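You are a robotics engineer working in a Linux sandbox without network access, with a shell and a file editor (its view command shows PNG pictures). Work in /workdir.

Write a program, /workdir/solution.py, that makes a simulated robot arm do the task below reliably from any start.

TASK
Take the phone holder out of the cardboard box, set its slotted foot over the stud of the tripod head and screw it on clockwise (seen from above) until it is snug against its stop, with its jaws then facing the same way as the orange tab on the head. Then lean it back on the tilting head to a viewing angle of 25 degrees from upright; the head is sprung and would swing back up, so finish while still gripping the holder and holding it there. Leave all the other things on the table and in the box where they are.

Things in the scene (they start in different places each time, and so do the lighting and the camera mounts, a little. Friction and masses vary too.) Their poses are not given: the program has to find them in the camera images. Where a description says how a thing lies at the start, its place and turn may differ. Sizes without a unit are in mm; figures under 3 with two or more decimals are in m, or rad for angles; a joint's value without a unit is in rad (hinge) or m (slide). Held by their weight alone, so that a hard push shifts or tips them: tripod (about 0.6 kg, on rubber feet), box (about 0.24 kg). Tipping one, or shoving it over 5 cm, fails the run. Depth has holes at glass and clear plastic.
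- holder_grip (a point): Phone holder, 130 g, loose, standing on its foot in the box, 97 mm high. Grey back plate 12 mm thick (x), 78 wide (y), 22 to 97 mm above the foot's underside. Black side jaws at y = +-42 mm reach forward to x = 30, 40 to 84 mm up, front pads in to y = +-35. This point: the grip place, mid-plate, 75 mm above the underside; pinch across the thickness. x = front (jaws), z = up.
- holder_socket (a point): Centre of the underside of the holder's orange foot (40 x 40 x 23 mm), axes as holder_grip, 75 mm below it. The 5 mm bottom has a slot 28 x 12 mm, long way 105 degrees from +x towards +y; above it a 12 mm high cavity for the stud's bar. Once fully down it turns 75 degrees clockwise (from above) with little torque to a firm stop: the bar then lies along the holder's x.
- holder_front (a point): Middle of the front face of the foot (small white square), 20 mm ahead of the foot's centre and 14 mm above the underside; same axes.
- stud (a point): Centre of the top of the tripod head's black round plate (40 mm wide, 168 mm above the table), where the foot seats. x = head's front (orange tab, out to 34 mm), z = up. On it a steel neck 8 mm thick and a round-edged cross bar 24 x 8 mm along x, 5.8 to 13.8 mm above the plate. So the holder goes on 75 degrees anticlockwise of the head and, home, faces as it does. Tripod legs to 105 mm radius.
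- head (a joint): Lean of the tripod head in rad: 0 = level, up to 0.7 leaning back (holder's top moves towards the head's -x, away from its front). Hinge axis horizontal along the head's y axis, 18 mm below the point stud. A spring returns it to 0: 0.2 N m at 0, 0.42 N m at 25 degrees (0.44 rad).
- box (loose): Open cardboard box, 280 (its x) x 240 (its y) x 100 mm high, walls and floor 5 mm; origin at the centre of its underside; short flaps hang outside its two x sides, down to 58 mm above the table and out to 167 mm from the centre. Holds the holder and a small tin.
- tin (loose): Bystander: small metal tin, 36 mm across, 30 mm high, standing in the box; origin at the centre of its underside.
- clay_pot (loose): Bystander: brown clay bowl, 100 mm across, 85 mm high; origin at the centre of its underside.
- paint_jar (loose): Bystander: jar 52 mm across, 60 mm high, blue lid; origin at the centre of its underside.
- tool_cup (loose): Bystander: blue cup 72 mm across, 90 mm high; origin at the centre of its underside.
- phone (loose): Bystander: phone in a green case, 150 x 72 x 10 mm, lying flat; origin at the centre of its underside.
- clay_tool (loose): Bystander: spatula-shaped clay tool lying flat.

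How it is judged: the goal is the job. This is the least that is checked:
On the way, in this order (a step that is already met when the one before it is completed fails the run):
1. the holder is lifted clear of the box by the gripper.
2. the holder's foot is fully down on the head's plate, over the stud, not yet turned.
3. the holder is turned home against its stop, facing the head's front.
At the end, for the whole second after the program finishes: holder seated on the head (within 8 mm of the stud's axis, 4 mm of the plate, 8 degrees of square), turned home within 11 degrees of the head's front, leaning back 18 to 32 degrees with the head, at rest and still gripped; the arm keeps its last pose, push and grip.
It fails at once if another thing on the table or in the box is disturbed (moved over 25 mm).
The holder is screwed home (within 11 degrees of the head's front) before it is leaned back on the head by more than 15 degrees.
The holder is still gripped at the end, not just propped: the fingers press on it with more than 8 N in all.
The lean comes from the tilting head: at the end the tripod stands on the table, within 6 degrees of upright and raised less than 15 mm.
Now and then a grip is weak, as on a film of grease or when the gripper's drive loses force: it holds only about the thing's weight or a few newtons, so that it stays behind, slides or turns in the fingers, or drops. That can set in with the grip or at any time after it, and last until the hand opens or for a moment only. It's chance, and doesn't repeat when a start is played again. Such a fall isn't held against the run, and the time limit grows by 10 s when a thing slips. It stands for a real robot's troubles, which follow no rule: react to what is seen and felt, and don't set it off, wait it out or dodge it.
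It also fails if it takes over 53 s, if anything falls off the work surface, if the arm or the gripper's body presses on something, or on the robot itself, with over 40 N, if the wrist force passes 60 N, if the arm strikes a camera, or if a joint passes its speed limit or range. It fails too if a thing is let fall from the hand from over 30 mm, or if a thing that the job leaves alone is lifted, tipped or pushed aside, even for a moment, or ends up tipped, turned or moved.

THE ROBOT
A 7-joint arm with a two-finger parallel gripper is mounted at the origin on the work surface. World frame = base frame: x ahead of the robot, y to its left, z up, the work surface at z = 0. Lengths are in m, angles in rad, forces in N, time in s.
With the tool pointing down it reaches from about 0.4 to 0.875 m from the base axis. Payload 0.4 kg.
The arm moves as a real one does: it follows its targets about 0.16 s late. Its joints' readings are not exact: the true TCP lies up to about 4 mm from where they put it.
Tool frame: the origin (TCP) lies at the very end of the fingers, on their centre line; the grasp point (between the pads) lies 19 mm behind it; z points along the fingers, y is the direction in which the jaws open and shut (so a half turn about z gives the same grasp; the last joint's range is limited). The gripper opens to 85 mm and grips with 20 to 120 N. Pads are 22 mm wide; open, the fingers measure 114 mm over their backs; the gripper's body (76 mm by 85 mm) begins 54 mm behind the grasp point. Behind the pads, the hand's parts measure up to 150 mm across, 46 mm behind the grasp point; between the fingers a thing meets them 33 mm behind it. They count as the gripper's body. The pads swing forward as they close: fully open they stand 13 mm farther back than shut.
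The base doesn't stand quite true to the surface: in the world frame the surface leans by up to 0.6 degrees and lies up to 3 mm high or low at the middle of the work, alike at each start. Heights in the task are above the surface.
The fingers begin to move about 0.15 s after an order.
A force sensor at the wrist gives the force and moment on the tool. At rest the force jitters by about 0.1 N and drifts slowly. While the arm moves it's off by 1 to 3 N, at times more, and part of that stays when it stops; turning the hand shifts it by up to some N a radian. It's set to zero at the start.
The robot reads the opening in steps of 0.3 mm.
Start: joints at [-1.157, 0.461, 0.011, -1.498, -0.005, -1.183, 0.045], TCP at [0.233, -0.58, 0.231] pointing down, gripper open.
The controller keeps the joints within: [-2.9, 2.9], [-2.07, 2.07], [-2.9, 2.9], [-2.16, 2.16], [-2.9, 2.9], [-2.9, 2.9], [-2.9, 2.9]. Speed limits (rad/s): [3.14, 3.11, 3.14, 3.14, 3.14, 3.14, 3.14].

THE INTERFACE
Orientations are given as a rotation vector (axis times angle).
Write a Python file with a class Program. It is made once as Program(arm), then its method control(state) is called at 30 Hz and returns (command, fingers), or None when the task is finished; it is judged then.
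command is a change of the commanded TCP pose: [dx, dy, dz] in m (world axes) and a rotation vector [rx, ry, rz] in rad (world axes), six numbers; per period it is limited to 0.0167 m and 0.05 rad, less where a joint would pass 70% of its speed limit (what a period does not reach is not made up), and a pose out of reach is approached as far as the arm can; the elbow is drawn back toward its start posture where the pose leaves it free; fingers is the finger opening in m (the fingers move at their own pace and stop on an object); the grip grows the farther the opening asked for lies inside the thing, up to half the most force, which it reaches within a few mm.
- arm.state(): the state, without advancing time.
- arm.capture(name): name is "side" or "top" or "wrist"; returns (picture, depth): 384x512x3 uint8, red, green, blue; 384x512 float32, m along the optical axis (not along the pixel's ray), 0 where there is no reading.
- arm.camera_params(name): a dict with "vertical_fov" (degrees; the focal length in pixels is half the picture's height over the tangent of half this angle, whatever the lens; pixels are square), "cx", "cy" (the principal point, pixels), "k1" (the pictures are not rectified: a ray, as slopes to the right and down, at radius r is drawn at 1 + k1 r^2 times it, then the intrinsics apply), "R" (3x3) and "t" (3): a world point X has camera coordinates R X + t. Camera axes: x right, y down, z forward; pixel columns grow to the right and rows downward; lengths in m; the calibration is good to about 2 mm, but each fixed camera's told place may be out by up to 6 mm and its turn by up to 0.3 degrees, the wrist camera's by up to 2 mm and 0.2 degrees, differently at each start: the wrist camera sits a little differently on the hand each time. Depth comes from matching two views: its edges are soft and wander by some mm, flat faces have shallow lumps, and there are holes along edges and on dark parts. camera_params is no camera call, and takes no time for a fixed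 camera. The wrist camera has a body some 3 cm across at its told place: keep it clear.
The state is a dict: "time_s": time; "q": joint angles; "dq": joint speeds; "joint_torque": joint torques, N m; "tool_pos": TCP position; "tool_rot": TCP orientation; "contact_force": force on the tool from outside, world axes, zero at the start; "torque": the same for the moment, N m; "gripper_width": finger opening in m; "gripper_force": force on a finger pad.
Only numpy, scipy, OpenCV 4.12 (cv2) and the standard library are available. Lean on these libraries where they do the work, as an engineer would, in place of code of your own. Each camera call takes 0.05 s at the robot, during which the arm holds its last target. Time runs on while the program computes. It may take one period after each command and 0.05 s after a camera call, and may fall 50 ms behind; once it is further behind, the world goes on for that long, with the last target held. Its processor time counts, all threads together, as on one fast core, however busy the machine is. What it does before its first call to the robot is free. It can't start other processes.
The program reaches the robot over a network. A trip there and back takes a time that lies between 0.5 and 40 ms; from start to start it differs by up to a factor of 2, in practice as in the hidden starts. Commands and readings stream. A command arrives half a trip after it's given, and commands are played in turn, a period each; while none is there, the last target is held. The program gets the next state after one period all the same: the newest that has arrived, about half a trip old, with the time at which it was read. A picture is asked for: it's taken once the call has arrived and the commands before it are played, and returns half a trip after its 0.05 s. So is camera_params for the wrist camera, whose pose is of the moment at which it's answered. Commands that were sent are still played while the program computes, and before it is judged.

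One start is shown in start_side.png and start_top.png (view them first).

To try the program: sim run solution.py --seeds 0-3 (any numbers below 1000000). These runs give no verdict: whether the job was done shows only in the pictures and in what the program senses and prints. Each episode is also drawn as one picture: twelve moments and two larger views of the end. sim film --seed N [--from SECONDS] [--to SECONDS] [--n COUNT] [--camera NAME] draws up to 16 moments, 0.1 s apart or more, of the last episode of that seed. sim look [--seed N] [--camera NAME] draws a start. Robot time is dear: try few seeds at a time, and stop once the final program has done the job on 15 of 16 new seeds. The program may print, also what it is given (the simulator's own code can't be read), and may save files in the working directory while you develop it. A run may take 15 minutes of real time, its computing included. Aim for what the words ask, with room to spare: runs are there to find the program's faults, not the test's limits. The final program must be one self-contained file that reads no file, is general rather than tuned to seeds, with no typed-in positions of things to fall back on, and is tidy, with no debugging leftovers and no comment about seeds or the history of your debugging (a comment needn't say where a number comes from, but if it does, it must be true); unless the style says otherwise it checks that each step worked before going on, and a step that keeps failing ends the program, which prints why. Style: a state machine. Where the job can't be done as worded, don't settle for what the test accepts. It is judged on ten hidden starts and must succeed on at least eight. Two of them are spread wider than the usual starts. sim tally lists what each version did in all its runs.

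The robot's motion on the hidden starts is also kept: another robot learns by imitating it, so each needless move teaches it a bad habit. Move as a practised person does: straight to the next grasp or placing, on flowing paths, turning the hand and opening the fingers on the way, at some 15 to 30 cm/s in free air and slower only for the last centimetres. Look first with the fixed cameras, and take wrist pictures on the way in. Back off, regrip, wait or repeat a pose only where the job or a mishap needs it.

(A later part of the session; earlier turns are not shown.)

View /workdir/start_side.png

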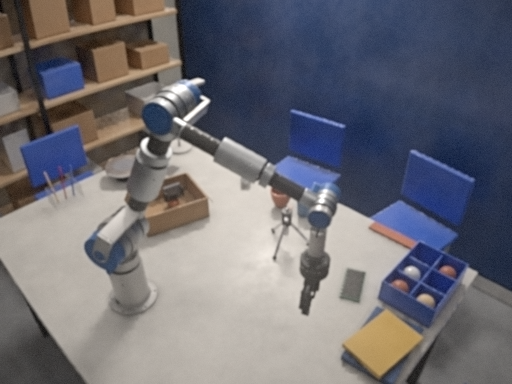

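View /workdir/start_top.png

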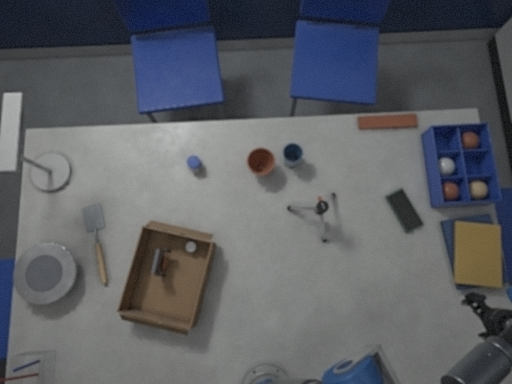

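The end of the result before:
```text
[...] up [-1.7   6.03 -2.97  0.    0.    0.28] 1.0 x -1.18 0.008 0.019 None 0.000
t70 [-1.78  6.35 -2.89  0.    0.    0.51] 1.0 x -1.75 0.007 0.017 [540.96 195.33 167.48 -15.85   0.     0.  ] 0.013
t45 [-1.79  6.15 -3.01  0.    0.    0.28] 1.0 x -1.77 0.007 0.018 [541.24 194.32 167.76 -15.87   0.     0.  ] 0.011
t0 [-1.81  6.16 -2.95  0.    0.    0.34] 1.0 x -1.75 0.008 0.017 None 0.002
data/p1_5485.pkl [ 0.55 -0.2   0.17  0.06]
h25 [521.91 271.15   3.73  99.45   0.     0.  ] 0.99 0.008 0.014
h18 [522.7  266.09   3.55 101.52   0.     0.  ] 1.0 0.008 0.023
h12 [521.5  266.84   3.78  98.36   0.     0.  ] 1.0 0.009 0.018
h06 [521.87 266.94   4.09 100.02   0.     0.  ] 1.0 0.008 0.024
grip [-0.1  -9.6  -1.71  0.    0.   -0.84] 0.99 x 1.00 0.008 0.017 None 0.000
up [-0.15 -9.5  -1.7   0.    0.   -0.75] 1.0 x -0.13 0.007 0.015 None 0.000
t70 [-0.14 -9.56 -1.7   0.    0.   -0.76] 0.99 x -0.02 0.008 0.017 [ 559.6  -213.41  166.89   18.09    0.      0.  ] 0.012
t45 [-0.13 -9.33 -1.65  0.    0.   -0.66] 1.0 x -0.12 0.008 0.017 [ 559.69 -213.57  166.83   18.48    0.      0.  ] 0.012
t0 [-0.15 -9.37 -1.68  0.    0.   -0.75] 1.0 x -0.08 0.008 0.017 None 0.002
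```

```bash
cd /workdir; cat > go.sh <<'E'
#!/bin/bash
cd /workdir; cat solution.py devtail.txt > dev.py; sim run dev.py --seeds $1 | grep -v drawn
E
chmod +x go.sh; cat > pl.py <<'E'
import pickle,sys,numpy as np
np.set_printoptions(precision=2,suppress=True,linewidth=220,floatmode='fixed',sign=' ')
d=pickle.load(open('data/r/%s.pkl'%sys.argv[1],'rb'));S=np.array([1e3,1e3,1e3,57.3,57.3,57.3])
names=sys.argv[2].split(',');k=int(sys.argv[3]) if len(sys.argv)>3 else 2
for l in [l for l in d['log'] if l['name'] in names][::k]:
    print('%5.2f %-6s'%(l['time_s'],l['name']),'cmd',((l['pose']-d['stud'])*S)[2:5],'act',(l['actual']-d['stud'])*S,'F',l['wrench'],'%.1f %.0f'%(l['gripper_width']*1e3,l['gripper_force']))
E
./go.sh 0-1
```

```text
seed 0: ran (18.41 s, 0.12 s of it while the program computed)
  peaks (forces smoothed over 0.04 s; joint_speed as a share of its limit): {'wrist_N': 27.24, 'joint_speed': 0.53}
  printed:
    517_+149 survey@0.0 reach@0.0 grasp@2.5 carry@4.0 align@7.2 insert@8.1 screw@10.2 lean@14.6
    stud [ 0.5153  0.1536  0.1685 -0.3232  0.      0.    ] grip [-1.6 -0.  -1.1  0.   0.   0.8]
seed 1: ran (20.38 s, 0.1 s of it while the program computed)
  peaks (forces smoothed over 0.04 s; joint_speed as a share of its limit): {'wrist_N': 28.41, 'joint_speed': 0.26}
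  printed:
    547_-198 survey@0.0 reach@0.0 grasp@4.1 carry@5.5 align@8.3 insert@9.4 screw@11.5 lean@16.6
    stud [ 0.5596 -0.2132  0.1669  0.3139  0.      0.    ] grip [-0.  -2.  -0.1  0.   0.  -1. ]
2 run
```

```bash
cd /workdir; python3 pl.py 517_+149 insert,screw,lean 3
```

```bash
cd /workdir; python3 pl.py 547_-198 insert,screw,lean 3; ls -t pics | head -3
```

```text
 8.11 insert cmd [ 20.97  75.01   0.00] act [-5.06  2.84 22.54 75.81  0.09  0.07] F [ 0.37  0.03 -0.16  0.01 -0.01  0.00] 11.2 62
 8.21 insert cmd [ 18.47  75.01   0.00] act [-1.21 -0.28 21.80 75.19  0.09 -0.02] F [-0.23  0.19  0.25  0.01  0.01  0.00] 11.2 62
 8.31 insert cmd [ 15.97  75.01   0.00] act [ 0.58 -2.76 20.94 74.87  0.06 -0.14] F [-0.10 -0.33  0.04 -0.02  0.02 -0.00] 11.2 62
 8.41 insert cmd [ 13.47  75.01   0.00] act [ 1.66 -2.83 19.64 74.82 -0.00 -0.27] F [-0.04 -0.24 -0.02 -0.00  0.02 -0.01] 11.2 62
 8.51 insert cmd [ 10.97  75.01   0.00] act [ 2.23 -1.00 17.95 74.85 -0.13 -0.28] F [-0.03  0.24 -0.05  0.01  0.02 -0.01] 11.2 62
 8.61 insert cmd [  8.47  75.01   0.00] act [ 1.95  0.74 15.64 74.93 -0.18 -0.28] F [ 0.30  0.02 -0.28  0.02  0.00 -0.00] 11.2 62
 8.71 insert cmd [  5.97  75.01   0.00] act [ 0.17  1.31 12.34 74.96 -0.11 -0.20] F [ 0.08 -0.06 -0.14  0.02  0.02 -0.00] 11.2 62
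 8.81 insert cmd [  3.88  75.01   0.00] act [-1.12  0.85  9.38 74.98 -0.03 -0.16] F [ 0.28 -0.36 -0.05 -0.11  0.05 -0.00] 11.2 62
 8.91 insert cmd [  2.53  75.01   0.00] act [-1.61  0.83  6.74 74.98 -0.03 -0.12] F [ 0.02  0.05 -0.31  0.01  0.01 -0.01] 11.2 62
 9.01 insert cmd [  1.65  75.01   0.00] act [-1.88  0.81  4.68 75.00 -0.01 -0.10] F [ 0.02 -0.11  0.02  0.00  0.02 -0.00] 11.2 62
 9.11 insert cmd [  1.07  75.01   0.00] act [-2.01  0.77  3.27 75.00  0.00 -0.09] F [-0.16 -0.11 -0.17  0.01  0.03 -0.00] 11.2 62
 9.21 insert cmd [  0.57  75.01   0.00] act [-2.05  0.75  2.40 75.00  0.00 -0.09] F [-0.09 -0.06 -0.17  0.01  0.02 -0.00] 11.2 62
 9.31 insert cmd [  0.07  75.01   0.00] act [-2.10  0.72  1.79 75.00  0.00 -0.09] F [ 0.01  0.02  0.02  0.01  0.02 -0.01] 11.2 62
 9.41 insert cmd [-0.43 75.01  0.00] act [-2.19  0.69  1.21 75.00  0.01 -0.08] F [ 0.07  0.14  0.03  0.01  0.01 -0.00] 11.2 62
 9.51 insert cmd [-0.93 75.01  0.00] act [-2.30  0.64  0.61 75.00  0.02 -0.08] F [ 0.11  0.09 -0.14  0.01  0.01 -0.01] 11.2 62
 9.61 insert cmd [-1.43 75.01  0.00] act [-2.40  0.62  0.03 75.00  0.03 -0.07] F [ 0.19  0.00 -0.08  0.01  0.02 -0.01] 11.2 62
 9.71 insert cmd [-1.93 75.01  0.00] act [-2.44  0.59 -0.43 75.01  0.03 -0.07] F [-0.25  0.00  2.03  0.04  0.04 -0.01] 11.2 62
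 9.81 insert cmd [-1.93 75.01  0.00] act [-2.44  0.60 -0.51 75.02  0.01 -0.10] F [-0.77  0.14  6.60  0.06  0.08 -0.01] 11.2 63
 9.91 insert cmd [-1.93 75.01  0.00] act [-2.45  0.58 -0.57 75.02 -0.01 -0.12] F [-0.86  0.44  9.60  0.11  0.06 -0.00] 11.2 63
10.01 insert cmd [-1.93 75.01  0.00] act [-2.47  0.58 -0.57 75.03 -0.02 -0.13] F [-0.70  0.37  9.40  0.11  0.01 -0.00] 11.2 63
10.11 insert cmd [-1.93 75.01  0.00] act [-2.46  0.59 -0.57 75.03 -0.02 -0.13] F [-0.83  0.38  9.64  0.11  0.03 -0.01] 11.2 63
10.21 insert cmd [-1.93 75.01  0.00] act [-2.46  0.59 -0.58 75.03 -0.02 -0.13] F [-0.76  0.35  9.64  0.11  0.05 -0.02] 11.2 63
10.37 screw  cmd [-1.93 74.52  0.00] act [-2.45  0.59 -0.58 75.02 -0.02 -0.13] F [-0.90  0.37  9.75  0.10  0.06  0.01] 11.2 63
10.47 screw  cmd [-1.93 72.26  0.00] act [-2.44  0.60 -0.57 74.93 -0.03 -0.13] F [-0.81  0.38  9.70  0.10  0.09  0.02] 11.2 63
10.57 screw  cmd [-1.93 68.03  0.00] act [-2.35  0.71 -0.59 73.74 -0.06 -0.14] F [-0.62  0.50  9.29  0.14  0.04  0.03] 11.2 63
10.67 screw  cmd [-1.93 63.02  0.00] act [-2.09  0.91 -0.59 70.95 -0.11 -0.15] F [-0.03  0.51  9.26  0.18  0.01  0.03] 11.2 63
10.77 screw  cmd [-1.93 57.98  0.00] act [-1.69  1.09 -0.60 66.83 -0.17 -0.17] F [-0.36  0.83  9.05  0.20 -0.00  0.03] 11.2 63
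10.87 screw  cmd [-1.93 52.95  0.00] act [-1.53  1.17 -0.63 62.10 -0.20 -0.17] F [ 0.02  0.95  8.49  0.23 -0.09  0.04] 11.2 63
10.97 screw  cmd [-1.93 47.92  0.00] act [-1.48  1.21 -0.63 57.17 -0.21 -0.15] F [ 0.81  1.18  8.21  0.24 -0.13  0.04] 11.2 63
11.07 screw  cmd [-1.93 42.88  0.00] act [-1.48  1.24 -0.64 52.16 -0.22 -0.13] F [ 1.05  1.17  8.37  0.26 -0.13  0.03] 11.2 63
11.17 screw  cmd [-1.93 37.85  0.00] act [-1.49  1.29 -0.64 47.14 -0.22 -0.11] F [ 0.59  1.35  8.36  0.27 -0.13  0.03] 11.2 63
11.27 screw  cmd [-1.93 32.82  0.00] act [-1.51  1.30 -0.66 42.11 -0.22 -0.08] F [ 0.94  1.62  8.62  0.27 -0.14  0.04] 11.2 63
11.37 screw  cmd [-1.93 27.79  0.00] act [-1.53  1.32 -0.67 37.08 -0.22 -0.06] F [ 1.06  1.21  8.33  0.29 -0.14  0.03] 11.2 63
11.47 screw  cmd [-1.93 22.75  0.00] act [-1.54  1.32 -0.68 32.05 -0.22 -0.04] F [ 1.66  1.14  7.75  0.29 -0.14  0.03] 11.2 63
11.57 screw  cmd [-1.93 17.72  0.00] act [-1.56  1.33 -0.69 27.01 -0.21 -0.02] F [ 1.64  1.31  8.37  0.31 -0.15  0.04] 11.2 63
11.67 screw  cmd [-1.93 12.70  0.00] act [-1.57  1.33 -0.69 21.98 -0.20  0.00] F [ 1.87  0.90  8.92  0.30 -0.15  0.02] 11.2 63
11.77 screw  cmd [-1.93  8.47  0.00] act [-1.59  1.34 -0.69 16.96 -0.19  0.02] F [ 2.37  0.73  8.56  0.32 -0.16  0.03] 11.2 63
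11.87 screw  cmd [-1.93  6.21  0.00] act [-1.59  1.32 -0.71 12.29 -0.18  0.03] F [ 1.90  0.89  8.43  0.33 -0.16  0.04] 11.2 63
11.97 screw  cmd [-1.93  5.16  0.00] act [-1.57  1.31 -0.72  8.78 -0.18  0.04] F [ 2.78  0.87  8.63  0.34 -0.16  0.03] 11.2 63
12.07 screw  cmd [-1.93  4.58  0.00] act [-1.56  1.30 -0.71  6.66 -0.18  0.04] F [ 2.49  0.67  8.48  0.32 -0.16  0.03] 11.2 63
12.17 screw  cmd [-1.93  4.01  0.00] act [-1.58  1.33 -0.71  5.49 -0.18  0.04] F [ 2.62  0.76  8.27  0.30 -0.19  0.03] 11.2 63
12.27 screw  cmd [-1.93  3.44  0.00] act [-1.62  1.34 -0.72  4.71 -0.18  0.04] F [ 2.60  0.86  8.37  0.30 -0.20  0.03] 11.2 63
12.37 screw  cmd [-1.93  2.86  0.00] act [-1.64  1.34 -0.71  4.05 -0.19  0.04] F [ 2.72  1.00  8.45  0.30 -0.21  0.03] 11.2 63
12.47 screw  cmd [-1.93  2.29  0.00] act [-1.66  1.34 -0.71  3.44 -0.19  0.04] F [ 2.58  0.99  8.39  0.31 -0.22  0.03] 11.2 63
12.57 screw  cmd [-1.93  1.72  0.00] act [-1.72  1.49 -0.72  2.85 -0.19  0.04] F [ 3.03  0.27  8.90  0.09 -0.27  0.02] 11.2 63
12.67 screw  cmd [-1.93  1.15  0.00] act [-1.74  1.57 -0.76  2.26 -0.17  0.05] F [ 2.67 -0.24 10.95  0.05 -0.24  0.04] 11.2 63
12.77 screw  cmd [-1.93  0.57  0.00] act [-1.71  1.57 -0.78  1.70 -0.16  0.04] F [ 2.42 -0.08 12.97  0.09 -0.17  0.04] 11.2 64
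12.87 screw  cmd [-1.93 -0.00  0.00] act [-1.66  1.57 -0.79  1.13 -0.15  0.03] F [ 2.22 -0.18 13.58  0.06 -0.11  0.07] 11.2 64
12.97 screw  cmd [-1.93 -0.57  0.00] act [-1.61  1.59 -0.80  0.57 -0.14  0.02] F [ 2.06 -0.39 14.59  0.06 -0.07  0.07] 11.2 64
13.07 screw  cmd [-1.93 -1.15  0.00] act [-1.55  1.57 -0.81  0.00 -0.14  0.01] F [ 1.98 -0.39 15.47  0.05 -0.01  0.08] 11.2 64
13.17 screw  cmd [-1.93 -1.72  0.00] act [-1.49  1.52 -0.82 -0.57 -0.13 -0.00] F [ 1.58 -0.43 16.42  0.04  0.04  0.08] 11.2 64
13.27 screw  cmd [-1.93 -2.29  0.00] act [-1.43  1.49 -0.83 -1.14 -0.13 -0.01] F [ 1.34 -0.53 16.97  0.01  0.08  0.09] 11.2 64
13.37 screw  cmd [-1.93 -2.87  0.00] act [-1.37  1.45 -0.84 -1.71 -0.12 -0.02] F [ 1.04 -0.72 17.79 -0.02  0.12  0.10] 11.2 64
13.47 screw  cmd [-1.93 -3.44  0.00] act [-1.31  1.40 -0.84 -2.28 -0.12 -0.03] F [ 0.63 -0.62 18.71 -0.02  0.16  0.10] 11.2 64
13.57 screw  cmd [-1.93 -4.01  0.00] act [-1.27  1.34 -0.86 -2.85 -0.12 -0.04] F [ 0.53 -0.61 19.22 -0.03  0.20  0.11] 11.2 65
13.67 screw  cmd [-1.93 -4.58  0.00] act [-1.22  1.31 -0.87 -3.42 -0.12 -0.05] F [ 0.56 -0.97 19.92 -0.06  0.24  0.12] 11.2 65
13.77 screw  cmd [-1.93 -5.16  0.00] act [-1.16  1.30 -0.87 -3.99 -0.11 -0.06] F [ 0.49 -0.99 20.74 -0.07  0.25  0.13] 11.2 65
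13.87 screw  cmd [-1.93 -5.73  0.00] act [-1.11  1.28 -0.88 -4.55 -0.11 -0.06] F [ 0.20 -1.09 21.34 -0.06  0.29  0.14] 11.2 65
13.97 screw  cmd [-1.93 -6.30  0.00] act [-1.07  1.27 -0.89 -5.11 -0.11 -0.07] F [-0.03 -1.01 22.11 -0.08  0.33  0.18] 11.2 65
14.07 screw  cmd [-1.93 -6.88  0.00] act [-1.02  1.27 -0.89 -5.67 -0.11 -0.08] F [-0.02 -0.85 22.59 -0.09  0.35  0.19] 11.2 65
14.17 screw  cmd [-1.93 -7.26  0.00] act [-0.98  1.27 -0.91 -6.22 -0.11 -0.08] F [-0.08 -0.94 23.09 -0.09  0.39  0.23] 11.2 65
14.27 screw  cmd [-1.93 -7.26  0.00] act [-0.93  1.26 -0.91 -6.71 -0.11 -0.09] F [-0.36 -1.20 23.82 -0.09  0.42  0.24] 11.2 65
14.37 screw  cmd [-1.93 -7.26  0.00] act [-0.89  1.26 -0.94 -6.93 -0.10 -0.11] F [-0.69 -1.12 25.41 -0.10  0.50  0.26] 11.2 66
14.47 screw  cmd [-1.93 -7.26  0.00] act [-0.84  1.28 -0.96 -7.00 -0.08 -0.13] F [-1.18 -1.30 27.23 -0.12  0.65  0.26] 11.2 66
14.57 screw  cmd [-1.93 -7.26  0.00] act [-0.79  1.32 -0.90 -7.04 -0.07 -0.13] F [-1.38 -1.61 24.92 -0.19  0.71  0.26] 11.2 65
14.72 lean   cmd [-1.93 -7.26 -0.03] act [-0.74  1.35 -0.89 -7.05 -0.05 -0.15] F [-1.93 -1.89 23.78 -0.23  0.82  0.26] 11.2 65
14.82 lean   cmd [-1.93 -7.26 -0.35] act [-0.70  1.36 -0.87 -7.06 -0.05 -0.15] F [-2.41 -1.94 22.52 -0.27  0.94  0.26] 11.2 65
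14.92 lean   cmd [-1.93 -7.26 -1.20] act [-0.75  1.27 -0.85 -7.10 -0.13 -0.19] F [-1.61 -1.61 20.72 -0.14  0.79  0.26] 11.2 65
15.02 lean   cmd [-1.95 -7.26 -2.61] act [-0.52  0.91 -0.89 -7.32 -0.51 -0.10] F [-3.03  1.10 22.78  0.59  1.23  0.25] 11.2 65
15.12 lean   cmd [-1.98 -7.26 -4.43] act [-0.46  1.02 -0.82 -7.36 -1.48 -0.10] F [-2.47  0.63 24.43  0.51  1.46  0.20] 11.2 65
15.22 lean   cmd [-2.04 -7.26 -6.37] act [-0.88  1.49 -0.79 -7.23 -2.98 -0.19] F [-2.45 -1.85 24.99 -0.16  1.34  0.14] 11.2 65
15.32 lean   cmd [-2.12 -7.26 -8.30] act [-1.40  1.75 -0.77 -7.24 -4.76 -0.19] F [-2.76 -1.89 24.34 -0.14  1.27  0.13] 11.2 65
15.42 lean   cmd [ -2.22  -7.26 -10.24] act [-1.94  2.06 -0.75 -7.23 -6.67 -0.19] F [-3.11 -2.19 24.40 -0.19  1.17  0.10] 11.2 65
15.52 lean   cmd [ -2.34  -7.26 -12.18] act [-2.48  2.38 -0.76 -7.23 -8.61 -0.20] F [-3.84 -1.91 24.60 -0.22  1.12  0.07] 11.2 65
15.62 lean   cmd [ -2.47  -7.26 -14.12] act [ -3.01   2.71  -0.75  -7.23 -10.56  -0.21] F [-3.60 -2.01 25.11 -0.29  1.09  0.02] 11.2 65
15.72 lean   cmd [ -2.63  -7.26 -16.05] act [ -3.54   3.05  -0.79  -7.23 -12.51  -0.21] F [-4.26 -1.50 25.42 -0.30  1.08 -0.02] 11.2 65
15.82 lean   cmd [ -2.81  -7.26 -17.99] act [ -4.08   3.38  -0.84  -7.24 -14.46  -0.22] F [-5.31 -1.28 25.96 -0.35  1.07 -0.06] 11.2 66
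15.92 lean   cmd [ -3.01  -7.26 -19.93] act [ -4.62   3.72  -0.94  -7.24 -16.41  -0.23] F [-5.95 -1.05 26.24 -0.39  1.05 -0.10] 11.2 66
16.02 lean   cmd [ -3.22  -7.26 -21.82] act [ -5.18   4.07  -1.05  -7.24 -18.36  -0.23] F [-7.09 -1.10 27.02 -0.43  1.03 -0.17] 11.2 66
16.12 lean   cmd [ -3.41  -7.26 -23.39] act [ -5.77   4.44  -1.22  -7.23 -20.28  -0.23] F [-7.19 -1.17 26.96 -0.50  0.95 -0.24] 11.2 66
16.22 lean   cmd [ -3.54  -7.26 -24.43] act [ -6.41   4.82  -1.34  -7.21 -22.04  -0.19] F [-6.21 -2.00 23.68 -0.61  0.72 -0.29] 11.2 65
16.32 lean   cmd [ -3.60  -7.26 -24.91] act [ -7.40   4.98  -1.08  -7.33 -23.40   0.16] F [ 2.24 -2.00  6.73 -0.13  0.10  0.07] 11.2 62
16.42 lean   cmd [ -3.62  -7.26 -25.00] act [ -7.80   5.03  -1.30  -7.32 -24.33   0.18] F [ 3.34 -1.72  5.58  0.02 -0.11  0.14] 11.2 62
16.52 lean   cmd [ -3.62  -7.26 -25.00] act [ -8.02   4.95  -1.56  -7.22 -24.83   0.07] F [ 3.44 -1.49  8.13 -0.11 -0.30  0.11] 11.2 63
16.62 lean   cmd [ -3.62  -7.26 -25.00] act [ -8.10   4.99  -1.59  -7.17 -24.99   0.04] F [ 3.42 -1.67  7.61 -0.12 -0.23  0.11] 11.2 63
16.72 lean   cmd [ -3.62  -7.26 -25.00] act [ -8.06   4.94  -1.56  -7.19 -25.04   0.05] F [ 2.97 -1.22  6.85 -0.00 -0.07  0.12] 11.2 63
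16.82 lean   cmd [ -3.62  -7.26 -25.00] act [ -8.04   4.92  -1.56  -7.23 -25.04   0.07] F [ 2.66 -1.11  7.10  0.02 -0.00  0.13] 11.2 63
16.92 lean   cmd [ -3.62  -7.26 -25.00] act [ -8.03   4.93  -1.57  -7.23 -25.04   0.07] F [ 2.50 -1.10  7.68  0.01  0.00  0.13] 11.2 63
```

```text
 9.39 insert cmd [ 20.97  75.01   0.00] act [-4.29  1.68 22.21 73.89 -0.07 -0.11] F [-0.13 -0.34 -0.40 -0.01 -0.02 -0.00] 11.2 60
 9.49 insert cmd [ 18.47  75.01   0.00] act [-1.21  0.29 21.53 74.62 -0.06 -0.05] F [-0.07  0.06 -0.16  0.01  0.01  0.01] 11.2 60
 9.59 insert cmd [ 15.97  75.01   0.00] act [-0.71 -0.00 20.97 74.88 -0.05 -0.01] F [-0.18  0.26  0.33  0.01  0.03  0.00] 11.2 60
 9.69 insert cmd [ 13.47  75.01   0.00] act [ 1.03 -0.55 20.30 74.97  0.04 -0.21] F [ 0.07 -0.03  0.27  0.01  0.01  0.01] 11.2 60
 9.79 insert cmd [ 10.97  75.01   0.00] act [ 2.18 -0.83 18.59 75.03  0.09 -0.33] F [ 0.03 -0.17  0.67  0.01 -0.00 -0.00] 11.2 60
 9.89 insert cmd [  8.47  75.01   0.00] act [ 1.10 -0.43 15.19 75.07  0.05 -0.23] F [-0.06 -0.13  0.06  0.02  0.02  0.00] 11.2 60
 9.99 insert cmd [  5.97  75.01   0.00] act [-0.15 -0.05 11.95 75.08  0.03 -0.15] F [-0.32 -0.04 -0.28  0.01  0.02  0.01] 11.2 60
10.09 insert cmd [  3.88  75.01   0.00] act [-0.81  0.14  9.19 75.05  0.02 -0.12] F [ 0.15  0.07  0.09  0.00  0.01 -0.00] 11.2 60
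10.19 insert cmd [  2.53  75.01   0.00] act [-1.08  0.24  6.64 75.03  0.01 -0.11] F [ 0.03  0.05  0.30  0.00  0.02  0.00] 11.2 60
10.29 insert cmd [  1.65  75.01   0.00] act [-1.23  0.28  4.60 75.02  0.00 -0.09] F [ 0.27 -0.16  0.08  0.01  0.01  0.00] 11.2 60
10.39 insert cmd [  1.07  75.01   0.00] act [-1.28  0.29  3.23 75.02  0.00 -0.08] F [ 0.04 -0.05  0.02  0.00  0.03  0.00] 11.2 60
10.49 insert cmd [  0.57  75.01   0.00] act [-1.28  0.28  2.39 75.01  0.00 -0.08] F [ 0.07  0.02  0.12  0.00  0.00 -0.00] 11.2 60
10.59 insert cmd [  0.07  75.01   0.00] act [-1.27  0.27  1.82 75.01  0.00 -0.09] F [ 0.05  0.04 -0.00 -0.00  0.01  0.01] 11.2 60
10.69 insert cmd [-0.43 75.01  0.00] act [-1.26  0.27  1.31 75.01  0.01 -0.09] F [ 0.01  0.01  0.11  0.02  0.02  0.00] 11.2 60
10.79 insert cmd [-0.93 75.01  0.00] act [-1.28  0.27  0.78 75.00  0.01 -0.09] F [-0.02  0.06  0.06 -0.00  0.01 -0.00] 11.2 60
10.89 insert cmd [-1.43 75.01  0.00] act [-1.28  0.26  0.30 75.00  0.01 -0.09] F [ 0.01  0.19  0.93  0.02  0.00  0.00] 11.2 60
10.99 insert cmd [-1.60 75.01  0.00] act [-1.20  0.22  0.24 75.01  0.01 -0.09] F [-0.78  0.74  4.20  0.17  0.21  0.02] 11.2 61
11.09 insert cmd [-1.60 75.01  0.00] act [-1.01  0.05  0.18 75.01  0.03 -0.11] F [-1.63  0.97  7.30  0.24  0.34  0.01] 11.2 61
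11.19 insert cmd [-1.60 75.01  0.00] act [-0.90 -0.06  0.14 75.00  0.04 -0.11] F [-1.87  1.29  8.79  0.31  0.39  0.01] 11.2 62
11.29 insert cmd [-1.60 75.01  0.00] act [-0.80 -0.12  0.13 75.01  0.04 -0.11] F [-2.00  1.30  9.93  0.33  0.43  0.01] 11.2 62
11.39 insert cmd [-1.60 75.01  0.00] act [-0.72 -0.20  0.11 75.00  0.04 -0.11] F [-2.20  1.41 10.93  0.35  0.48  0.01] 11.2 62
11.54 screw  cmd [-1.60 74.83  0.00] act [-0.60 -0.29  0.08 75.01  0.05 -0.11] F [-2.57  1.53 12.16  0.39  0.52  0.00] 11.2 62
11.64 screw  cmd [-1.60 73.26  0.00] act [-0.57 -0.31  0.07 74.93  0.05 -0.10] F [-2.91  1.67 13.19  0.44  0.59  0.01] 11.2 62
11.74 screw  cmd [-1.60 69.61  0.00] act [-0.47 -0.35  0.07 74.20  0.06 -0.12] F [-1.98  1.30 12.55  0.39  0.38  0.03] 11.2 62
11.84 screw  cmd [-1.60 64.69  0.00] act [-0.30 -0.46  0.07 72.07  0.08 -0.17] F [-0.90  1.35 11.67  0.39  0.07  0.03] 11.2 62
11.94 screw  cmd [-1.60 59.66  0.00] act [-0.60 -0.56  0.02 68.27  0.05 -0.25] F [ 0.84  1.02 11.30  0.32 -0.34  0.03] 11.2 62
12.04 screw  cmd [-1.60 54.63  0.00] act [-0.74 -0.79  0.03 63.65  0.04 -0.28] F [ 0.77  0.84 11.52  0.36 -0.19  0.04] 11.2 62
12.14 screw  cmd [-1.60 49.59  0.00] act [-0.67 -1.05  0.01 58.75  0.04 -0.32] F [-0.01  1.25 11.56  0.37 -0.11  0.03] 11.2 62
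12.24 screw  cmd [-1.60 44.56  0.00] act [-0.68 -1.18  0.01 53.75  0.03 -0.32] F [-0.06  0.92 12.26  0.33 -0.12  0.02] 11.2 62
12.34 screw  cmd [-1.60 39.53  0.00] act [-0.71 -1.27  0.00 48.72  0.01 -0.32] F [ 0.28  0.31 11.82  0.32 -0.13  0.02] 11.2 62
12.44 screw  cmd [-1.60 34.50  0.00] act [-0.73 -1.31 -0.01 43.69 -0.01 -0.32] F [-0.15  0.12 12.32  0.30 -0.12  0.01] 11.2 62
12.54 screw  cmd [-1.60 29.46  0.00] act [-0.74 -1.34 -0.01 38.65 -0.03 -0.32] F [-0.44  0.38 12.61  0.30 -0.13  0.02] 11.2 62
12.64 screw  cmd [-1.60 24.43  0.00] act [-0.77 -1.37 -0.02 33.62 -0.05 -0.31] F [-0.19  0.29 12.25  0.30 -0.13  0.01] 11.2 62
12.74 screw  cmd [-1.60 19.40  0.00] act [-0.77 -1.37 -0.02 28.58 -0.07 -0.31] F [-0.53 -0.37 12.65  0.31 -0.13 -0.00] 11.2 62
12.84 screw  cmd [-1.60 14.36  0.00] act [-0.78 -1.37 -0.04 23.55 -0.09 -0.30] F [-0.12  0.07 12.07  0.32 -0.14  0.01] 11.2 62
12.94 screw  cmd [-1.60  9.70  0.00] act [-0.81 -1.36 -0.04 18.52 -0.10 -0.28] F [ 0.24 -0.03 12.18  0.29 -0.16  0.00] 11.2 62
13.04 screw  cmd [-1.60  6.73  0.00] act [-0.87 -1.33 -0.04 13.65 -0.11 -0.26] F [-0.34 -0.58 12.50  0.30 -0.19  0.01] 11.2 62
13.14 screw  cmd [-1.60  5.38  0.00] act [-0.95 -1.31 -0.05  9.68 -0.11 -0.24] F [-0.20  0.16 12.42  0.31 -0.21  0.00] 11.2 62
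13.24 screw  cmd [-1.60  4.77  0.00] act [-1.03 -1.27 -0.04  7.13 -0.10 -0.23] F [ 0.02 -0.35 12.38  0.29 -0.24 -0.01] 11.2 62
13.34 screw  cmd [-1.60  4.20  0.00] act [-1.07 -1.28 -0.04  5.68 -0.08 -0.23] F [ 0.16 -0.12 12.24  0.33 -0.25  0.01] 11.2 62
13.44 screw  cmd [-1.60  3.63  0.00] act [-1.02 -1.14 -0.06  4.76 -0.06 -0.22] F [-0.81 -1.28 12.97  0.14 -0.11  0.01] 11.2 62
13.54 screw  cmd [-1.60  3.06  0.00] act [-0.85 -1.23 -0.14  4.13 -0.01 -0.23] F [-2.01 -0.68 18.27  0.23  0.15  0.03] 11.2 63
13.64 screw  cmd [-1.60  2.48  0.00] act [-0.63 -1.40 -0.24  3.55  0.03 -0.24] F [-3.43  0.22 25.41  0.53  0.46  0.07] 11.2 64
13.74 screw  cmd [-1.60  1.91  0.00] act [-0.42 -1.55 -0.29  2.98  0.06 -0.23] F [-4.65  1.06 29.93  0.74  0.70  0.08] 11.2 64
13.84 screw  cmd [-1.60  1.34  0.00] act [-0.20 -1.61 -0.23  2.39  0.07 -0.23] F [-4.89  0.85 26.62  0.69  0.80  0.07] 11.2 64
13.94 screw  cmd [-1.60  0.76  0.00] act [ 0.05 -1.71 -0.20  1.82  0.07 -0.23] F [-5.29  0.87 25.21  0.66  0.89  0.04] 11.2 64
14.04 screw  cmd [-1.60  0.19  0.00] act [ 0.32 -1.77 -0.16  1.24  0.07 -0.23] F [-5.23  0.56 23.51  0.61  0.90  0.03] 11.2 64
14.14 screw  cmd [-1.60 -0.38  0.00] act [ 0.48 -1.78 -0.17  0.67  0.07 -0.22] F [-4.67  0.38 23.26  0.55  0.74  0.03] 11.2 64
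14.24 screw  cmd [-1.60 -0.96  0.00] act [ 0.62 -1.77 -0.14  0.10  0.06 -0.23] F [-3.80  0.03 22.61  0.45  0.55  0.03] 11.2 63
14.34 screw  cmd [-1.60 -1.53  0.00] act [ 0.74 -1.78 -0.15 -0.47  0.04 -0.23] F [-3.80 -0.05 22.42  0.45  0.51  0.04] 11.2 64
14.44 screw  cmd [-1.60 -2.10  0.00] act [ 0.85 -1.78 -0.15 -1.04  0.03 -0.24] F [-3.74 -0.05 22.00  0.42  0.47  0.03] 11.2 63
14.54 screw  cmd [-1.60 -2.67  0.00] act [ 0.97 -1.78 -0.15 -1.61  0.02 -0.24] F [-3.46 -0.03 21.92  0.41  0.42  0.02] 11.2 63
14.64 screw  cmd [-1.60 -3.25  0.00] act [ 1.05 -1.79 -0.15 -2.17  0.01 -0.25] F [-3.25 -0.13 21.96  0.40  0.38  0.04] 11.2 63
14.74 screw  cmd [-1.60 -3.82  0.00] act [ 1.14 -1.80 -0.15 -2.74 -0.00 -0.26] F [-3.09 -0.34 21.92  0.38  0.35  0.06] 11.2 63
14.84 screw  cmd [-1.60 -4.39  0.00] act [ 1.21 -1.82 -0.14 -3.31 -0.01 -0.26] F [-2.90 -0.42 21.73  0.36  0.32  0.07] 11.2 63
14.94 screw  cmd [-1.60 -4.97  0.00] act [ 1.27 -1.85 -0.14 -3.87 -0.02 -0.27] F [-3.00 -0.48 21.65  0.35  0.30  0.08] 11.2 63
15.04 screw  cmd [-1.60 -5.54  0.00] act [ 1.36 -1.87 -0.13 -4.44 -0.03 -0.27] F [-2.72 -0.79 21.57  0.33  0.27  0.08] 11.2 63
15.14 screw  cmd [-1.60 -6.11  0.00] act [ 1.43 -1.91 -0.14 -5.01 -0.04 -0.28] F [-2.63 -1.05 21.46  0.30  0.24  0.09] 11.2 63
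15.24 screw  cmd [-1.60 -6.69  0.00] act [ 1.52 -1.94 -0.14 -5.57 -0.06 -0.29] F [-2.46 -1.02 21.11  0.29  0.20  0.09] 11.2 63
15.34 screw  cmd [-1.60 -7.26  0.00] act [ 1.61 -1.98 -0.14 -6.15 -0.07 -0.29] F [-2.25 -1.05 20.81  0.25  0.15  0.11] 11.2 63
15.44 screw  cmd [-1.60 -7.83  0.00] act [ 1.71 -2.03 -0.14 -6.72 -0.08 -0.30] F [-1.90 -1.27 21.01  0.23  0.11  0.11] 11.2 63
15.54 screw  cmd [-1.60 -8.40  0.00] act [ 1.83 -2.10 -0.13 -7.29 -0.10 -0.31] F [-1.79 -1.32 20.65  0.18  0.06  0.10] 11.2 63
15.64 screw  cmd [-1.60 -8.98  0.00] act [ 1.94 -2.16 -0.13 -7.87 -0.12 -0.32] F [-1.72 -1.61 20.30  0.16  0.01  0.09] 11.2 63
15.74 screw  cmd [-1.60 -9.55  0.00] act [ 2.05 -2.23 -0.13 -8.44 -0.13 -0.33] F [-1.60 -1.57 20.10  0.12 -0.04  0.09] 11.2 63
15.84 screw  cmd [ -1.60 -10.12   0.00] act [ 2.15 -2.31 -0.11 -9.02 -0.15 -0.34] F [-1.32 -1.80 19.93  0.10 -0.08  0.09] 11.2 63
15.94 screw  cmd [ -1.60 -10.70   0.00] act [ 2.18 -2.36 -0.12 -9.58 -0.15 -0.34] F [-1.23 -1.87 19.94  0.06 -0.10  0.11] 11.2 63
16.04 screw  cmd [ -1.60 -11.27   0.00] act [  2.23  -2.41  -0.12 -10.15  -0.16  -0.35] F [-1.32 -2.18 19.87  0.03 -0.12  0.11] 11.2 63
16.14 screw  cmd [ -1.60 -11.46   0.00] act [  2.27  -2.47  -0.12 -10.72  -0.17  -0.35] F [-1.30 -2.44 19.81  0.01 -0.14  0.12] 11.2 63
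16.24 screw  cmd [ -1.60 -11.46   0.00] act [  2.30  -2.53  -0.11 -11.13  -0.17  -0.36] F [-1.12 -2.28 19.87 -0.00 -0.15  0.12] 11.2 63
16.34 screw  cmd [ -1.60 -11.46   0.00] act [  2.30  -2.54  -0.12 -11.30  -0.18  -0.36] F [-1.04 -2.30 19.88 -0.02 -0.14  0.12] 11.2 63
16.44 screw  cmd [ -1.60 -11.46   0.00] act [  2.32  -2.55  -0.11 -11.35  -0.18  -0.36] F [-1.06 -2.36 19.90 -0.04 -0.15  0.12] 11.2 63
16.54 screw  cmd [ -1.60 -11.46   0.00] act [  2.32  -2.55  -0.10 -11.37  -0.18  -0.36] F [-1.10 -2.41 19.89 -0.02 -0.16  0.13] 11.2 63
16.69 lean   cmd [ -1.60 -11.46  -0.03] act [  2.31  -2.54  -0.11 -11.37  -0.18  -0.35] F [-1.08 -2.39 19.89 -0.03 -0.15  0.12] 11.2 63
16.79 lean   cmd [ -1.60 -11.46  -0.35] act [  2.33  -2.55  -0.11 -11.37  -0.19  -0.35] F [-1.15 -2.34 20.10 -0.02 -0.13  0.14] 11.2 63
16.89 lean   cmd [ -1.60 -11.46  -1.20] act [  2.35  -2.59  -0.13 -11.38  -0.32  -0.36] F [-1.17 -2.05 20.97  0.02 -0.05  0.12] 11.2 63
16.99 lean   cmd [ -1.62 -11.46  -2.61] act [  2.42  -2.75  -0.14 -11.36  -0.76  -0.45] F [-0.65 -0.72 22.31  0.33 -0.03  0.11] 11.2 63
17.09 lean   cmd [ -1.65 -11.46  -4.43] act [  2.25  -2.82  -0.08 -11.32  -1.72  -0.47] F [-0.81 -1.21 23.20  0.23  0.20  0.08] 11.2 63
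17.19 lean   cmd [ -1.71 -11.46  -6.37] act [  1.83  -2.98   0.02 -11.32  -3.19  -0.46] F [-0.87 -0.84 23.20  0.32  0.18  0.10] 11.2 64
17.29 lean   cmd [ -1.79 -11.46  -8.30] act [  1.30  -3.15   0.16 -11.34  -4.99  -0.45] F [-1.04 -1.99 22.62  0.36  0.08  0.10] 11.2 63
17.39 lean   cmd [ -1.88 -11.46 -10.24] act [  0.75  -3.34   0.30 -11.35  -6.90  -0.45] F [-1.02 -2.36 22.02  0.40 -0.01  0.10] 11.2 63
17.49 lean   cmd [ -2.00 -11.46 -12.18] act [  0.20  -3.52   0.44 -11.36  -8.85  -0.45] F [-1.36 -2.16 23.14  0.44 -0.05  0.10] 11.2 63
17.59 lean   cmd [ -2.14 -11.46 -14.12] act [ -0.33  -3.74   0.59 -11.36 -10.80  -0.46] F [-2.15 -1.81 23.44  0.49 -0.09  0.10] 11.2 64
17.69 lean   cmd [ -2.30 -11.46 -16.05] act [ -0.88  -3.94   0.72 -11.37 -12.75  -0.46] F [-2.97 -1.91 24.30  0.51 -0.12  0.10] 11.2 64
17.79 lean   cmd [ -2.48 -11.46 -17.99] act [ -1.42  -4.20   0.85 -11.36 -14.71  -0.47] F [-3.60 -1.98 25.30  0.55 -0.15  0.13] 11.2 64
17.89 lean   cmd [ -2.67 -11.46 -19.93] act [ -1.98  -4.44   0.93 -11.36 -16.67  -0.48] F [-3.89 -2.01 26.31  0.54 -0.17  0.16] 11.2 64
17.99 lean   cmd [ -2.89 -11.46 -21.82] act [ -2.57  -4.67   0.97 -11.37 -18.62  -0.48] F [-5.26 -2.23 26.53  0.58 -0.23  0.16] 11.2 64
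18.09 lean   cmd [ -3.08 -11.46 -23.39] act [ -3.16  -4.90   1.01 -11.40 -20.56  -0.48] F [-5.56 -2.31 27.31  0.65 -0.29  0.20] 11.2 64
18.19 lean   cmd [ -3.21 -11.46 -24.43] act [ -3.80  -5.19   1.04 -11.41 -22.34  -0.49] F [-6.19 -2.29 27.71  0.63 -0.41  0.22] 11.2 64
18.29 lean   cmd [ -3.27 -11.46 -24.91] act [ -4.33  -5.38   0.99 -11.46 -23.75  -0.50] F [-5.97 -2.21 26.98  0.69 -0.57  0.23] 11.2 64
18.39 lean   cmd [ -3.28 -11.46 -25.00] act [ -4.69  -5.60   0.95 -11.47 -24.65  -0.52] F [-6.29 -2.26 26.96  0.68 -0.64  0.26] 11.2 64
18.49 lean   cmd [ -3.28 -11.46 -25.00] act [ -4.83  -5.66   0.92 -11.48 -25.09  -0.52] F [-6.89 -2.17 27.34  0.72 -0.65  0.26] 11.2 64
18.59 lean   cmd [ -3.28 -11.46 -25.00] act [ -4.85  -5.67   0.91 -11.47 -25.23  -0.53] F [-7.38 -2.17 27.84  0.74 -0.60  0.27] 11.2 64
18.69 lean   cmd [ -3.28 -11.46 -25.00] act [ -4.84  -5.68   0.90 -11.46 -25.28  -0.53] F [-7.56 -2.17 28.30  0.75 -0.55  0.28] 11.2 64
18.79 lean   cmd [ -3.28 -11.46 -25.00] act [ -4.84  -5.68   0.91 -11.45 -25.29  -0.53] F [-7.78 -2.26 28.43  0.75 -0.54  0.28] 11.2 64
18.89 lean   cmd [ -3.28 -11.46 -25.00] act [ -4.84  -5.68   0.90 -11.45 -25.30  -0.53] F [-7.83 -2.27 28.49  0.74 -0.53  0.28] 11.2 64
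film_14_1.png
film_14_0.png
a.png
```

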